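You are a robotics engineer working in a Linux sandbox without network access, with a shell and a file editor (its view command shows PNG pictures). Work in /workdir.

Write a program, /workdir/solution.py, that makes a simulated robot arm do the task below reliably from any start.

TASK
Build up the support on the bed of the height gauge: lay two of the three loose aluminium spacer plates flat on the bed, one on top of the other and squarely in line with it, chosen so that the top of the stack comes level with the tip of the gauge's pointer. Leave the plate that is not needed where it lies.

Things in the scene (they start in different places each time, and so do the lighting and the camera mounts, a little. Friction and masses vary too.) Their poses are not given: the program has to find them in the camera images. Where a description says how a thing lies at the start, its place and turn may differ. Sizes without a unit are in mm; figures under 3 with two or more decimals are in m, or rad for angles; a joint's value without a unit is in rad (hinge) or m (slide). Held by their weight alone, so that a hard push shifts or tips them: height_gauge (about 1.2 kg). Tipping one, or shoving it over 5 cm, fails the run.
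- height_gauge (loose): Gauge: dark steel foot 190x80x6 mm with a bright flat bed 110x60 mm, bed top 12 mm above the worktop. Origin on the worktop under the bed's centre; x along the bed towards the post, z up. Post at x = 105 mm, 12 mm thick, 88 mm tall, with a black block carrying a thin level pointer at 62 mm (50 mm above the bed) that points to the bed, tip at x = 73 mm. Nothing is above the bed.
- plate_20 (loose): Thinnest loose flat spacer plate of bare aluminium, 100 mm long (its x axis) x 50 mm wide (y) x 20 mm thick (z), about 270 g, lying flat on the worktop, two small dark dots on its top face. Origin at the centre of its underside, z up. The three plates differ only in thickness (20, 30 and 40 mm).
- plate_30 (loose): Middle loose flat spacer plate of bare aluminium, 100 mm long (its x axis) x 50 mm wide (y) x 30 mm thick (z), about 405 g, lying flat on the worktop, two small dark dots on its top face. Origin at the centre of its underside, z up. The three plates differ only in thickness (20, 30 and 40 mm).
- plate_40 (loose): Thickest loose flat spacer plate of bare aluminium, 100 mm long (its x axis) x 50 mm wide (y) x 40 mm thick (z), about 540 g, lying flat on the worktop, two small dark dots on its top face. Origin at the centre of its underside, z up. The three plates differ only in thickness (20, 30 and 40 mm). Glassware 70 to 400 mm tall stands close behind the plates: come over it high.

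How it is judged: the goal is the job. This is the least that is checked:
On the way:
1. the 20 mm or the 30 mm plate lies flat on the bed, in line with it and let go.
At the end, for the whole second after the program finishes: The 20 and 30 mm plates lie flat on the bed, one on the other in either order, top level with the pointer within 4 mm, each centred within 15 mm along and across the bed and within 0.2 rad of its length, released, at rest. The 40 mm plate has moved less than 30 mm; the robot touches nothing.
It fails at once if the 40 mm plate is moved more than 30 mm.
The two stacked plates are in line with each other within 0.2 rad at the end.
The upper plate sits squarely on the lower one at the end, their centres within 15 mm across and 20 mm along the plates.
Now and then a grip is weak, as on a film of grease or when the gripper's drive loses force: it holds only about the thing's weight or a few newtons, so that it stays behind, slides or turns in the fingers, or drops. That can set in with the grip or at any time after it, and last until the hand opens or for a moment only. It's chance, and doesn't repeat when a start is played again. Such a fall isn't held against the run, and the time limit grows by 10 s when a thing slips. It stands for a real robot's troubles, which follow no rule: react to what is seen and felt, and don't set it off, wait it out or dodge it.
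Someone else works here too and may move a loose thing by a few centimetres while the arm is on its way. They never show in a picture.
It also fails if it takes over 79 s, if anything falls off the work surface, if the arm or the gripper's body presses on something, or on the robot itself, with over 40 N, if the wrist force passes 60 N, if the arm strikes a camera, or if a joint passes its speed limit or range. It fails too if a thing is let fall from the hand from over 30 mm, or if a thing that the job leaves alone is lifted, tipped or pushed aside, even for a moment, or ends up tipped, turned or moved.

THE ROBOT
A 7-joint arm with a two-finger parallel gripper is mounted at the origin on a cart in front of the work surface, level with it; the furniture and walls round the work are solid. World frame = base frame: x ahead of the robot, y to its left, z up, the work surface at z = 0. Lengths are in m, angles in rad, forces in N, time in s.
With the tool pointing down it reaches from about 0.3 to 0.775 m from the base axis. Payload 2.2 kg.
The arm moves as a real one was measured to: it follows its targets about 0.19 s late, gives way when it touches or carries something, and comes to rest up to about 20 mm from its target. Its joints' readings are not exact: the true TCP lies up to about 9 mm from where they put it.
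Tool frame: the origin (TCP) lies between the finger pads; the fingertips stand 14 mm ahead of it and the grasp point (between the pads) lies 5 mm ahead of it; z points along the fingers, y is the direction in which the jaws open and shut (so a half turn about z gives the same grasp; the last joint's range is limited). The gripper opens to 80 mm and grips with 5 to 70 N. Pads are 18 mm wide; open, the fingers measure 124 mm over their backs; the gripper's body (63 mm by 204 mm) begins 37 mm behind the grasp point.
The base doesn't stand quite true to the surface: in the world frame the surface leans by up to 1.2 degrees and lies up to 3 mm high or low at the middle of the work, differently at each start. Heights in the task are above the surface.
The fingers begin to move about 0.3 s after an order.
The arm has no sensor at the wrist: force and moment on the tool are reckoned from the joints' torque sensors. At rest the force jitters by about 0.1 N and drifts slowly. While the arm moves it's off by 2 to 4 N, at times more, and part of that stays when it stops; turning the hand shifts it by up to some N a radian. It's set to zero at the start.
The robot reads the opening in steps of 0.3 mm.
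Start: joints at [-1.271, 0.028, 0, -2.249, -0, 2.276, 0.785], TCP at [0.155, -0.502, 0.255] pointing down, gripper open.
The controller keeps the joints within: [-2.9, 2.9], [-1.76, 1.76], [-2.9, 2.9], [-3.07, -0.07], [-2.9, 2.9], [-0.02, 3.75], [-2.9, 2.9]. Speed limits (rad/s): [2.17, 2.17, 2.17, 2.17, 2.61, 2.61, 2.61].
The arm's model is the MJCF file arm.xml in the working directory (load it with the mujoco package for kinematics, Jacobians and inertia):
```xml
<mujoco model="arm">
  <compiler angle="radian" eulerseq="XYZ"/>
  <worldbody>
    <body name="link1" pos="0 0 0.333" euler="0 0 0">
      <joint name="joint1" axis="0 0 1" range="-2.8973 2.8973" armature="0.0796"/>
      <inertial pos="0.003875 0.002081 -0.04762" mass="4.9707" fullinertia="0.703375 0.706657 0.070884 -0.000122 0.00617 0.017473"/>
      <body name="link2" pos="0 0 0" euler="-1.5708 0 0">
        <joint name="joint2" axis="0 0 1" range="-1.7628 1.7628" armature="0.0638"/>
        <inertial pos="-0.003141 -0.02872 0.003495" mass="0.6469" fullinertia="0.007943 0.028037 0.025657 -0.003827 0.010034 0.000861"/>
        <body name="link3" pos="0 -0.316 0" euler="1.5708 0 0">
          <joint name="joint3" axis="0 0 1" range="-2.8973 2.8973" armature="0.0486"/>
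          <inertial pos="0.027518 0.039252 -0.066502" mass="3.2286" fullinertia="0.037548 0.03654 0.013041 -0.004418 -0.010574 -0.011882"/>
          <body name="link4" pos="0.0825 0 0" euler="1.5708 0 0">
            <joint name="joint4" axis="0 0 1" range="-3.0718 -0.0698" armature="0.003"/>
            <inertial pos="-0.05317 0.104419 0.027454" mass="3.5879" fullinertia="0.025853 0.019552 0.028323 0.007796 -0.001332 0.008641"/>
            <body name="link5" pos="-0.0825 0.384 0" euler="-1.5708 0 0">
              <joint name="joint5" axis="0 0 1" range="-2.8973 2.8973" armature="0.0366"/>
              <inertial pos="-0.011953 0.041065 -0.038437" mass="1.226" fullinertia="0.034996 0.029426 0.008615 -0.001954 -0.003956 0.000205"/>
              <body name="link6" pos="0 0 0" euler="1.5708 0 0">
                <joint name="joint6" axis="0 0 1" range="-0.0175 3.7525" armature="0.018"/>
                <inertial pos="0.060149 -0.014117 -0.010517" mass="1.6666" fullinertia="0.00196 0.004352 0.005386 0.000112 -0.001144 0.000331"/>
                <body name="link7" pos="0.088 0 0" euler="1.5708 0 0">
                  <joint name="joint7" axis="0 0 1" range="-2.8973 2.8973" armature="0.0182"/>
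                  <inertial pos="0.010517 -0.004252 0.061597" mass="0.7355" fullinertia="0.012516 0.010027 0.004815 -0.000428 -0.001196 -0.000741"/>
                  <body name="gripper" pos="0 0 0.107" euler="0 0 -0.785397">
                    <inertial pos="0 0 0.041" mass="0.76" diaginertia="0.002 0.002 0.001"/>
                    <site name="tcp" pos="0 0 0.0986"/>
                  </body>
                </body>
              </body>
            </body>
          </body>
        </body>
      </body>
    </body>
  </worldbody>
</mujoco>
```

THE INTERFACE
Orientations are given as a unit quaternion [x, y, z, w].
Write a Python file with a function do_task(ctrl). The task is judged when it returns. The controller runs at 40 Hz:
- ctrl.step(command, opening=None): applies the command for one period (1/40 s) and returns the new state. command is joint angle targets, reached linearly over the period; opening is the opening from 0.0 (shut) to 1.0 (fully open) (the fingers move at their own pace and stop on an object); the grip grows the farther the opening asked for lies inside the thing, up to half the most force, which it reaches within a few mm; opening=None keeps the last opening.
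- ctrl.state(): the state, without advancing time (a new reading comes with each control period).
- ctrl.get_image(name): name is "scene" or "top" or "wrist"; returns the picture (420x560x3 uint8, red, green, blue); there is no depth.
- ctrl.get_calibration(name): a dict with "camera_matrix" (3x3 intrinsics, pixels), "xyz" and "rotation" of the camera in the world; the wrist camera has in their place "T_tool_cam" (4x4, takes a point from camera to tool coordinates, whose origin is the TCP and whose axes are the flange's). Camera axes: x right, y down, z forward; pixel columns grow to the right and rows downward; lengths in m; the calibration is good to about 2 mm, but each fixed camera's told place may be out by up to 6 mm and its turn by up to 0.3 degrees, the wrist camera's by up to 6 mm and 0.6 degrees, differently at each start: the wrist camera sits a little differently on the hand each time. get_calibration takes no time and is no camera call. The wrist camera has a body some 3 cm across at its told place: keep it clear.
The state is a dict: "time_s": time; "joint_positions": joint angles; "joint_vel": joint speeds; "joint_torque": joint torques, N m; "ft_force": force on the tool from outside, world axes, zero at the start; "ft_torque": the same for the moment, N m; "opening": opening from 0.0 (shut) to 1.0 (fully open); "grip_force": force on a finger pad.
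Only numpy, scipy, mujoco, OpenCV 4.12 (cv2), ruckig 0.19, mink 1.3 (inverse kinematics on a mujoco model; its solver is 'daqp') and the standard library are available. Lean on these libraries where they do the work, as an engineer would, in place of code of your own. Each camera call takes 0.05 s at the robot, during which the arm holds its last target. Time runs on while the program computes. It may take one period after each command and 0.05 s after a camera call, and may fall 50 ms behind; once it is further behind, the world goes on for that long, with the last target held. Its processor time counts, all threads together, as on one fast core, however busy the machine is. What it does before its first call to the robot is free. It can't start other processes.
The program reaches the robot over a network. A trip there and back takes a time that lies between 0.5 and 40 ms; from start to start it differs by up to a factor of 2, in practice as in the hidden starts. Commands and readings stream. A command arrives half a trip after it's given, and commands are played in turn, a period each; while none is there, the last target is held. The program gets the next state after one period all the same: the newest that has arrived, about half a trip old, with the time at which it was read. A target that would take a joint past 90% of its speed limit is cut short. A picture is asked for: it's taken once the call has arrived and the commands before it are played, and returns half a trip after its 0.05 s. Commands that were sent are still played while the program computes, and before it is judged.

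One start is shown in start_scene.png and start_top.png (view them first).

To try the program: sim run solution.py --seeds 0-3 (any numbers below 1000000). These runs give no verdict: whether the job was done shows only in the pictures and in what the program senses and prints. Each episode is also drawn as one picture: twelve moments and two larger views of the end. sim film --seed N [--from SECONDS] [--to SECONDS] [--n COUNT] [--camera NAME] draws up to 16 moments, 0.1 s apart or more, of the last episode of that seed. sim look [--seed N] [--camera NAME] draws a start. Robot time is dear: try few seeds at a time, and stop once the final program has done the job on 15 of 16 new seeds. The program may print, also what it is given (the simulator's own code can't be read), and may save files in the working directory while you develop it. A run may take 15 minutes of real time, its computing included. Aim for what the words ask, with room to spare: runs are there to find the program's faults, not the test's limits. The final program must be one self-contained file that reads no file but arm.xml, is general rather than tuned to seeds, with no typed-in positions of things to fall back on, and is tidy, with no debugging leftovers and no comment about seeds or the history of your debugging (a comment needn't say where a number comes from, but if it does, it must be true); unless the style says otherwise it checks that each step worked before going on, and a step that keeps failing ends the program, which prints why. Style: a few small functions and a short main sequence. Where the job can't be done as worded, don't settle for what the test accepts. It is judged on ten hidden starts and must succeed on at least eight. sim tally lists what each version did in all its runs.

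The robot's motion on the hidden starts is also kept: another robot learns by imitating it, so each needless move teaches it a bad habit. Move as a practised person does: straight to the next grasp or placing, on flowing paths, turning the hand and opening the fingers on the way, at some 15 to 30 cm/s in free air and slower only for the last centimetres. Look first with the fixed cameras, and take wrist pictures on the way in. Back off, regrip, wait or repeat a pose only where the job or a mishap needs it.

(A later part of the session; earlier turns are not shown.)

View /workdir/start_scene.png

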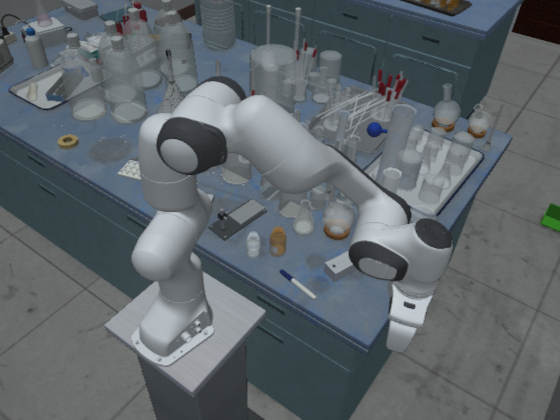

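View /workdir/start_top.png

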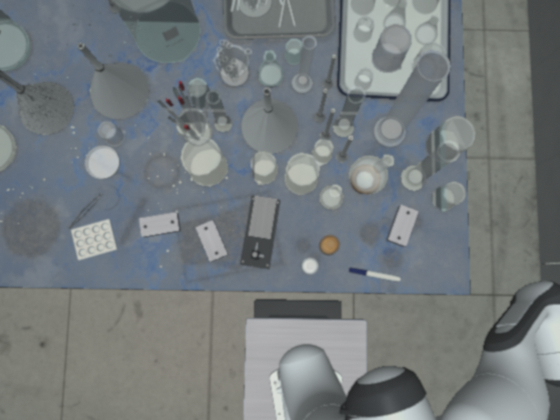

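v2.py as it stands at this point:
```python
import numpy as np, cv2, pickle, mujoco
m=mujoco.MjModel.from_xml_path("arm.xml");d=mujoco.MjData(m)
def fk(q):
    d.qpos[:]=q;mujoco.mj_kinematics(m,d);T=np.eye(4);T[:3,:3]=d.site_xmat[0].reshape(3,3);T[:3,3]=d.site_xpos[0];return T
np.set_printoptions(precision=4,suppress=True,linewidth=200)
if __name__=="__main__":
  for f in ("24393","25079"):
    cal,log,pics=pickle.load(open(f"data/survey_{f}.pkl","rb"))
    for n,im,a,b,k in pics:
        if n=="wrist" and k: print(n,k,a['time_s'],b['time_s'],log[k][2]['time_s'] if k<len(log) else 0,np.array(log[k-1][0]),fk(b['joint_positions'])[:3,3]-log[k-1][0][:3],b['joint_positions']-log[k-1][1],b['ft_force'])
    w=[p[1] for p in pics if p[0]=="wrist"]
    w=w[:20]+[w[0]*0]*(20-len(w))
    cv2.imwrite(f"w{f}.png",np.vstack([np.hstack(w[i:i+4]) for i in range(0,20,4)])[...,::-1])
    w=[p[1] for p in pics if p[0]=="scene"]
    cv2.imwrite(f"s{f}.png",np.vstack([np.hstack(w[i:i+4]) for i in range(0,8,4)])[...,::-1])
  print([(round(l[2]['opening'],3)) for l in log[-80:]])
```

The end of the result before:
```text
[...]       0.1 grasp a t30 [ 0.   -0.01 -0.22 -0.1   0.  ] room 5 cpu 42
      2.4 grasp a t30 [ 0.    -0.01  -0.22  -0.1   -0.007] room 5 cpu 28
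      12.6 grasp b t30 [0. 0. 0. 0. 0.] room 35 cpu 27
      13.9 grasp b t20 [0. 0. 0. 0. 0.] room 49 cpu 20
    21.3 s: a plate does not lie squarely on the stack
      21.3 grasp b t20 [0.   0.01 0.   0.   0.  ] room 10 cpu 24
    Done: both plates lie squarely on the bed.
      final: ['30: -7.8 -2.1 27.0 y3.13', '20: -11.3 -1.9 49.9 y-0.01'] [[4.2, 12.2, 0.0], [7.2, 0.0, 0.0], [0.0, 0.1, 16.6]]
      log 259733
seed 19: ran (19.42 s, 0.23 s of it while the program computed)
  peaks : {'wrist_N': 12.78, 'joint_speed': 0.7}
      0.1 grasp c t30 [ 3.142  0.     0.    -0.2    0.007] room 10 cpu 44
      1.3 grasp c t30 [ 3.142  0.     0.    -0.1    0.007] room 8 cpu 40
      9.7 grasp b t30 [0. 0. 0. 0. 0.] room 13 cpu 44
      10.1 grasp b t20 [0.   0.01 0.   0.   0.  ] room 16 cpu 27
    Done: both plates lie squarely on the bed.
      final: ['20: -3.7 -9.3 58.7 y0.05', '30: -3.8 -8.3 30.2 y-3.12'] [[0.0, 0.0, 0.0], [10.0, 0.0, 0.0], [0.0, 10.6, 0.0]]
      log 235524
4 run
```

```bash
cd /workdir; cat data/run244920.txt; echo; cut -c1-200 data/run259733.txt;  python pl.py 244920; cat > idn2.py <<'E'
from v2 import *
import glob
from scipy.signal import savgol_filter, lfilter
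from scipy.optimize import lsq_linear
logs=[]
for f in sorted(glob.glob("data/survey*")):
    logs.append([(l[-2],l[-1]) for l in pickle.load(open(f,"rb"))[1]])
for r in ("244920","259733","235524"):
    logs.append(pickle.load(open("data/run%s.pkl"%r,"rb"))["cmd"])
m.opt.gravity[:]=0;runs=[]
for log in logs:
    t=np.array([l[-1]['time_s'] for l in log]);c=np.array([l[-2] for l in log]);q=np.array([l[-1]['joint_positions'] for l in log]);v=np.array([l[-1]['joint_vel'] for l in log]);g=np.array([l[-1]['grip_force'] for l in log])
    T=np.arange(t[0],t[-1],.005);I=lambda tt,y:np.array([np.interp(T,tt,k) for k in y.T]).T
    tc=np.c_[t-.02499,t].ravel();cc=np.stack([np.vstack([c[:1],c[:-1]]),c],1).reshape(-1,7)
    Q,V,Cm=I(t,q),I(t,v),I(tc,cc);A=savgol_filter(V,15,2,deriv=1,delta=.005,axis=0)
    tau=[];Js=[]
    for k in range(len(T)):
        d.qpos[:]=Q[k];d.qvel[:]=V[k];d.qacc[:]=A[k];mujoco.mj_inverse(m,d);tau.append(d.qfrc_inverse.copy())
        J=np.zeros((6,7));mujoco.mj_jacSite(m,d,J[:3],J[3:],0);Js.append(J)
    runs.append((T,Q,V,A,Cm,np.array(tau),np.array(Js),np.interp(T,t,g)))
pickle.dump(runs,open("data/id.pkl","wb"))
# e_j = sum_k C_jk tau_k + sum_k B_jk v_k + sum F_jk sign(v_k) + const
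for j,ks in ((0,[0]),(1,[1,3,5]),(3,[1,3,5]),(5,[1,3,5]),(6,[6,0]),(4,[4]),(2,[2])):
  res=[]
  for dl in (0,4,8,12,16,20):
   for tf in (0.001,.03,.06,.1):
    X=[];Y=[]
    for T,Q,V,A,Cm,tau,Js,g in runs:
        al=1-np.exp(-.005/tf);c=lfilter([al],[1,al-1],Cm-Cm[0],axis=0)+Cm[0];c=np.roll(c,dl,0)
        ok=(abs(V[:,j])>.04)&(T>T[0]+.2)&(g<1)
        X.append(np.c_[V[:,ks],tau[:,ks],np.tanh(V[:,ks]/.02),np.ones(len(T))][ok]);Y.append((c-Q)[ok,j])
    X=np.vstack(X);Y=np.concatenate(Y);x=np.linalg.lstsq(X,Y,rcond=None)[0];res.append((np.std(X@x-Y),dl*5,tf,x))
  for r in sorted(res,key=lambda r:r[0])[:3]: print(j+1,"%.4f"%r[0],*r[1:])
E
python idn2.py
```

View /workdir/a.png

```text
0.38 z251
0.75 z251
1.11 z251
1.48 z238
1.71 z224
1.93 z205 | b 370.5 -187.3 47.1 y0.26 [1.5 0.  0.8]
2.13 z184 | b 371.5 -186.1 41.8 y0.24 [1.5 0.  0.8]
2.38 z172 | b 372.9 -183.2 36.9 y0.24 [1.5 0.  0.8]
2.61 z163 | b 372.5 -183.3 43.1 y0.24 [1.5 0.  0.8]
2.83 z156 | b 373.9 -180.5 43.6 y0.24 [1.5 0.  0.8]
3.06 z154 | b 373.0 -180.2 43.1 y0.25 [1.5 0.  0.8]
3.30 z154 | b 370.5 -180.3 40.2 y0.24 [1.5 0.  0.8]
3.51 z154
3.75 z154 | b 370.8 -175.1 41.4 y0.24 [1.5 2.7 4.1]
3.98 z154 | b 372.6 -180.1 40.4 y0.23 [1.5 2.7 7.9]
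4.38 z154 | b 374.4 -174.8 44.0 y0.25 [ 1.5  2.7 10.7]
4.76 z154 | b 375.4 -170.6 47.9 y0.27 [ 1.5  2.7 10.7]
5.03 z154
5.26 z154
5.50 z154 | c 403.6 241.0 26.7 y1.87 [3.2 0.  0. ]
5.71 z154 | c 402.4 241.1 32.9 y1.86 [3.2 0.  0. ]
5.95 z154 | c 403.1 244.0 31.0 y1.86 [3.2 0.  0. ]
6.18 z154 | c 402.0 244.2 31.2 y1.86 [3.2 0.  0. ]
6.40 z154 | c 401.3 242.6 26.3 y1.86 [3.2 0.  0. ]
6.63 z154 | c 400.4 240.8 26.9 y1.86 [3.2 0.  0. ]
6.88 z154 | c 398.9 240.8 29.0 y1.86 [3.2 0.  0. ]
7.08 z154 | c 397.2 240.6 34.7 y1.86 [3.2 0.  0. ]
7.33 z154 | c 401.0 240.8 29.5 y1.86 [5.9 0.  0. ]
7.71 z154
8.10 z117 | c 403.4 241.3 23.3 y1.87 [5.9 0.  0. ]
8.46 z81 | c 401.0 242.2 25.8 y1.86 [5.9 0.  0. ]
8.82 z64 | c 400.2 241.9 25.4 y1.86 [5.9 0.  0. ]
== descend_on_plate done 9.60 [ 0.3937  0.2398  0.027   1.8621  0.     -0.    ] [ 3.9410e-01  2.4090e-01  3.1100e-02  1.8624e+00 -0.0000e+00 -5.0000e-04] [-2.7 -3.9  1.4] 0.9999503105590062 0.0
== pick done 10.28 [ 0.3935  0.2399  0.0254  1.8621  0.     -0.    ] [ 3.948e-01  2.413e-01  2.510e-02  1.862e+00 -6.000e-04 -2.600e-03] [-4.2 -3.6  2.7] 0.6185590062111801 34.977028369903564
10.36 z25 | held -0.6 -4.8 -1.1 y0.01 True p-0.000
10.72 z59 | held -0.7 -4.8 -1.1 y0.01 True p-0.000
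11.08 z125 | held -0.6 -4.8 -1.2 y0.01 True p0.000
11.45 z159 | held -0.6 -4.8 -1.2 y0.01 True p-0.000
11.81 z159 | held -0.6 -4.8 -0.9 y0.01 True p-0.000
12.18 z127 | G 408.1 385.2 17.4 y2.91 | held -0.6 -4.8 -1.1 y0.01 True p0.000
12.56 z86 | held -0.5 -4.8 -1.0 y0.01 True p0.000
== descend_on_stack done 13.61 [ 4.1100e-01  3.9170e-01  4.0000e-02  2.9166e+00  1.4000e-03 -2.1000e-03] [ 4.1100e-01  3.9170e-01  4.0000e-02  2.9166e+00  1.4000e-03 -2.1000e-03] [ -8.7 -13.3  42. ] 0.6185590062111801 35.3426867723465
14.60 z99 | G 406.2 382.9 24.6 y2.89 | c 411.5 388.1 45.7 y2.92 [5.9 0.  0. ]
== rise done 14.62 [ 4.1100e-01  3.9170e-01  1.1900e-01  2.9166e+00  1.4000e-03 -2.1000e-03] [ 0.4117  0.3922  0.0885  2.9157 -0.0068  0.0103] [-0.3 -4.1 -0.9] 0.8941863354037266 0.0
14.96 z153 | G 408.2 383.1 18.1 y2.89 | a 504.7 453.3 50.0 y2.83 [7.2 3.2 0. ] | c 414.1 389.3 48.2 y2.91 [5.9 0.  0. ]
15.18 z154 | G 410.4 385.0 15.1 y2.89 | a 509.3 455.4 48.0 y2.82 [14.4  6.9  0. ] | c 418.3 389.8 40.1 y2.90 [5.9 0.  0. ]
15.41 z154 | G 406.7 385.0 14.4 y2.89 | a 508.2 455.7 46.3 y2.82 [14.4  6.9  0. ] | c 413.6 391.2 49.0 y2.92 [5.9 0.  0. ]
15.65 z154 | a 508.1 456.6 42.1 y2.82 [14.4  6.9  0. ] | c 412.5 389.7 40.1 y2.90 [5.9 0.  0. ]
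15.86 z154 | a 505.3 457.5 44.1 y2.82 [14.4  6.9  0. ] | c 411.1 389.7 39.6 y2.91 [5.9 0.  0. ]
16.10 z154 | c 411.0 388.4 39.0 y2.90 [5.9 0.  0. ]
16.33 z154 | G 406.1 383.8 18.3 y2.89 | a 506.3 455.5 44.9 y2.82 [14.4  9.   0. ] | c 411.6 387.9 40.7 y2.91 [5.9 0.  0. ]
16.57 z154 | G 406.5 383.0 18.0 y2.89 | a 506.9 454.7 44.4 y2.82 [14.4 11.1  0. ] | c 412.1 387.3 40.9 y2.91 [5.9 0.  0. ]
16.78 z154 | G 406.3 383.5 17.8 y2.89 | a 506.9 455.2 44.4 y2.82 [14.8 13.3  0. ] | c 412.2 387.7 40.5 y2.91 [5.9 0.  0. ]
17.02 z154 | G 406.2 384.0 18.1 y2.89 | a 506.6 455.6 44.6 y2.82 [15.2 15.7  0. ] | c 411.9 388.0 40.6 y2.91 [5.9 0.  0. ]
17.38 z150 | G 406.8 383.3 17.4 y2.89 | a 507.4 455.1 44.1 y2.82 [16.7 17.9  0. ] | c 413.3 387.0 39.2 y2.91 [5.9 0.  0. ]
17.75 z101 | a 507.7 455.1 39.6 y2.82 [16.7 17.9  0. ] | c 412.5 388.1 36.9 y2.90 [5.9 0.  0. ]
18.26 z53 | a 508.6 461.4 41.8 y2.82 [16.7 17.9  0. ]

0.44 z251
0.79 z251
1.17 z251
1.55 z242
1.90 z222
2.12 z204
2.35 z186 | a 445.7 -261.2 33.4 y0.90 [0. 0. 0.]
2.58 z173 | a 446.1 -261.2 33.8 y0.90 [0. 0. 0.]
2.81 z165 | a 446.3 -260.6 34.9 y0.90 [0. 0. 0.]
3.03 z157 | a 446.0 -259.3 35.3 y0.90 [0. 0. 0.]
3.27 z155 | a 445.2 -258.7 35.6 y0.89 [0. 0. 0.]
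3.49 z154 | a 444.6 -259.1 35.8 y0.90 [0. 0. 0.]
3.69 z154 | a 445.3 -258.5 36.7 y0.90 [0. 0. 0.]
3.92 z154 | a 445.4 -255.7 38.6 y0.90 [2.6 3.1 0. ]
4.12 z154 | a 446.4 -257.1 39.0 y0.90 [2.6 6.1 0. ]
4.33 z154 | a 446.5 -257.2 38.9 y0.90 [2.6 9.  0. ]
4.71 z154 | a 447.8 -258.6 37.9 y0.90 [ 4.2 12.2  0. ]
5.08 z135 | a 445.6 -259.1 36.1 y0.90 [ 4.2 12.2  0. ]
5.46 z93 | a 444.5 -258.7 35.4 y0.90 [ 4.2 12.2  0. ]
5.83 z78 | a 444.2 -258.4 35.6 y0.90 [ 4.2 12.2  0. ]
== descend_on_plate done 6.71 [ 0.4321 -0.262   0.0335  0.7945 -0.2189  0.0223] [ 0.4346 -0.2582  0.0405  0.8052 -0.2211  0.0194] [-3.6  7.3  1.8] 0.9999503105590062 0.0
== pick done 7.36 [ 0.4322 -0.2622  0.0315  0.7945 -0.2189  0.0223] [ 0.4337 -0.2567  0.0321  0.804  -0.221   0.0244] [-4.7 11.4  1. ] 0.6249689440993788 34.913107323243295
7.44 z32 | held 7.1 2.5 -0.8 y-0.05 True p0.220
7.82 z71 | held 7.0 2.5 -0.5 y-0.05 True p0.220
8.19 z145 | held 7.0 2.5 -0.6 y-0.05 True p0.220
8.57 z168 | held 7.0 2.5 -0.6 y-0.05 True p0.220
8.93 z168 | held 7.0 2.6 -0.5 y-0.05 True p0.220
9.30 z168 | G 436.0 124.1 16.6 y-3.01 | held 7.0 2.5 -0.5 y-0.05 True p0.220
9.68 z168 | G 435.6 129.7 16.4 y-3.02 | held 7.0 2.6 -0.5 y-0.05 True p0.220
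10.03 z132 | held 6.9 2.6 -0.5 y-0.05 True p0.220
10.41 z87 | held 7.0 2.5 -0.6 y-0.05 True p0.220
== descend_on_stack done 11.63 [ 0.428   0.1321  0.0425  0.0689 -0.2221  0.0239] [ 0.428   0.1321  0.0425  0.0689 -0.2221  0.0239] [-3.9  1.9  3.2] 0.6217639751552795 34.486684293746066
12.59 z101 | a 437.2 130.2 48.1 y0.12 [ 4.2 12.2  0. ]
== rise done 12.62 [ 0.428   0.1321  0.1165  0.0689 -0.2221  0.0239] [ 0.4301  0.1302  0.0871  0.0797 -0.2154  0.0197] [-2.3  3.9 -2.3] 0.8973913043478261 0.0
12.94 z153 | a 438.3 130.9 46.8 y0.12 [ 4.2 12.2  0. ]
13.32 z154 | G 432.9 128.8 15.1 y-3.01 | a 439.8 131.1 45.4 y0.12 [ 4.2 12.2  0. ]
13.54 z154 | G 433.4 130.1 14.2 y-3.02 | a 440.5 132.6 46.1 y0.12 [ 4.2 12.2  0. ]
13.75 z154 | a 438.8 137.7 50.6 y0.12 [ 4.2 12.2  0. ] | b 339.3 400.8 26.8 y1.36 [3.4 0.  0. ]
13.95 z154 | b 318.8 392.4 23.5 y1.35 [7.2 0.  0. ]
14.30 z154 | b 317.6 393.7 23.0 y1.35 [7.2 0.  0. ] | c 475.3 420.7 45.5 y0.28 [0.  0.1 3.3]
14.68 z107 | b 316.3 392.1 21.2 y1.35 [7.2 0.  0. ] | c 474.6 419.2 42.5 y0.29 [0.  0.1 6.6]
15.03 z66 | b 315.4 391.2 22.1 y1.35 [7.2 0.  0. ]
== descend_on_plate done 15.96 [ 0.3156  0.3913  0.0235  1.3492 -0.      0.    ] [ 3.177e-01  3.939e-01  2.920e-02  1.350e+00 -2.600e-03 -7.000e-04] [-4.6  3.1 -0.1] 0.9005962732919254 0.0
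== pick done 16.53 [ 0.3154  0.3912  0.0221  1.3492 -0.      0.    ] [3.1560e-01 3.9220e-01 2.1800e-02 1.3495e+00 1.3000e-03 6.0000e-04] [-6.1  3.2 -1.6] 0.6185590062111801 35.19931375980377
16.61 z22 | held -2.0 3.0 -1.6 y0.00 True p-0.000
16.97 z56 | held -2.0 3.0 -1.5 y0.00 True p-0.000
17.32 z117 | held -2.0 3.0 -1.6 y0.00 True p0.000
17.67 z158 | c 475.6 419.7 44.0 y0.29 [0.  0.1 9.9] | held -2.0 3.0 -1.6 y0.00 True p-0.000
18.02 z158 | c 475.8 423.1 43.4 y0.31 [ 0.   0.1 13.2] | held -1.9 3.0 -1.5 y0.00 True p0.000
18.38 z158 | c 475.7 423.2 43.5 y0.30 [ 0.   0.1 16.6] | held -1.9 3.0 -1.6 y0.00 True p0.000
18.73 z158 | G 431.2 136.8 16.8 y-3.02 | a 438.9 136.2 44.1 y0.12 [ 4.2 12.2  0. ] | held -1.9 3.0 -1.6 y0.00 True p0.000
19.10 z156 | G 431.9 133.5 16.1 y-3.01 | held -1.9 3.1 -1.3 y0.00 True p0.000
19.48 z115 | G 432.0 133.5 14.6 y-3.02 | held -1.8 3.0 -1.5 y0.00 True p0.000
== descend_on_stack done 20.33 [ 0.4418  0.1329  0.0638  3.2705  0.0068 -0.0039] [ 0.4418  0.1329  0.0638  3.2705  0.0068 -0.0039] [-7.2 -2.9  6.5] 0.6185590062111801 35.00402748584747
21.28 z123 | G 431.4 133.2 15.4 y-3.02 | b 445.9 137.0 65.4 y-3.02 [7.2 0.  0. ]
== rise done 21.28 [ 0.4418  0.1329  0.1227  3.2705  0.0068 -0.0039] [ 0.4428  0.1329  0.103   3.2638 -0.0082 -0.0034] [-4.6 -2.2 -2.3] 0.8941863354037266 0.0
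21.63 z151 | G 431.6 133.3 15.8 y-3.02 | b 446.0 136.9 65.7 y-3.02 [7.2 0.  0. ]
== descend_on_plate done 22.71 [ 0.4363  0.1355  0.0675  3.2669 -0.     -0.    ] [ 0.4403  0.1366  0.0758  3.2643  0.0094 -0.0039] [-4.3 -2.8 -0.3] 0.9005962732919254 0.0
== pick done 23.28 [ 0.4361  0.1356  0.0657  3.2669 -0.     -0.    ] [ 4.370e-01  1.358e-01  6.680e-02  3.264e+00 -9.000e-04 -1.900e-03] [-4.9 -2.3 -0.5] 0.6185590062111801 35.30397176742554
23.37 z66 | G 431.1 133.2 14.5 y-3.02 | held -8.7 3.0 1.9 y0.00 True p-0.000
23.82 z107 | G 431.4 133.1 15.0 y-3.02 | held -8.7 3.1 1.9 y0.00 True p0.000
24.17 z100 | G 431.4 133.0 14.6 y-3.02 | held -8.7 3.1 2.0 y0.00 True p0.000
== descend_on_stack done 25.04 [4.3210e-01 1.3240e-01 6.6700e-02 3.2573e+00 4.5000e-03 3.0000e-04] [4.3210e-01 1.3240e-01 6.6700e-02 3.2573e+00 4.5000e-03 3.0000e-04] [-17.6  -8.   43.5] 0.61855900621
26.00 z126 | G 431.5 133.2 17.2 y-3.02 | b 442.5 136.4 67.1 y-3.03 [7.2 0.  0. ]
== rise done 26.00 [4.3210e-01 1.3240e-01 1.2550e-01 3.2573e+00 4.5000e-03 3.0000e-04] [ 0.4332  0.1312  0.1077  3.2565 -0.0089  0.004 ] [-5.5 -2.5 -2.8] 0.8941863354037266 0.0
1 0.0066 60 0.1 [ 0.0442  0.004   0.0099 -0.0066]
1 0.0066 40 0.1 [ 0.0615  0.0049  0.0106 -0.0066]
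1 0.0067 60 0.06 [ 0.0803  0.0043  0.011  -0.0067]
2 0.0039 60 0.03 [ 0.1355  0.0256 -0.0016  0.0122  0.0099 -0.0083  0.0155  0.0063  0.0023 -0.0183]
2 0.0039 60 0.06 [ 0.1126  0.0253 -0.0026  0.0085  0.0066 -0.0102  0.0144  0.006   0.0023 -0.0186]
2 0.0040 40 0.06 [ 0.1256  0.026  -0.0015  0.0113  0.0084 -0.0054  0.015   0.0065  0.0023 -0.0184]
4 0.0044 40 0.1 [ 0.035   0.0804 -0.0013  0.0047  0.0073  0.0003  0.008   0.0098 -0.0052 -0.0035]
4 0.0046 60 0.06 [ 0.0372  0.099  -0.002   0.0052  0.0076 -0.0018  0.0079  0.0102 -0.0055 -0.0035]
4 0.0046 20 0.1 [ 0.0325  0.0976 -0.0007  0.0065  0.0112 -0.0052  0.0084  0.0104 -0.0056 -0.0033]
6 0.0042 80 0.03 [-0.0046 -0.0108  0.0811  0.0015  0.0006 -0.0168  0.0035 -0.0061  0.0207 -0.0107]
6 0.0043 60 0.03 [-0.0054 -0.0104  0.0996  0.002  -0.0062  0.02    0.0034 -0.0059  0.0212 -0.0109]
6 0.0044 60 0.06 [-0.0033 -0.0123  0.0701  0.0018  0.     -0.009   0.0034 -0.0059  0.0202 -0.0107]
7 0.0067 80 0.03 [ 0.0916 -0.0142  0.0006  0.0041  0.0245  0.0012  0.0001]
7 0.0067 40 0.1 [ 0.0619 -0.0114  0.0633  0.004   0.0234  0.0003  0.    ]
7 0.0068 60 0.1 [ 0.0432 -0.0108  0.0239  0.0034  0.0225  0.0004  0.    ]
5 0.0061 40 0.1 [ 0.0429  0.0191  0.0184 -0.0039]
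5 0.0061 60 0.1 [ 0.0262  0.0095  0.0173 -0.0038]
5 0.0062 60 0.06 [ 0.0617  0.0071  0.0193 -0.004 ]
3 0.0078 80 0.1 [0.0534 0.0023 0.0089 0.0006]
3 0.0079 60 0.1 [0.0726 0.0029 0.0091 0.0005]
3 0.0080 100 0.1 [0.0332 0.0018 0.0087 0.0006]
```

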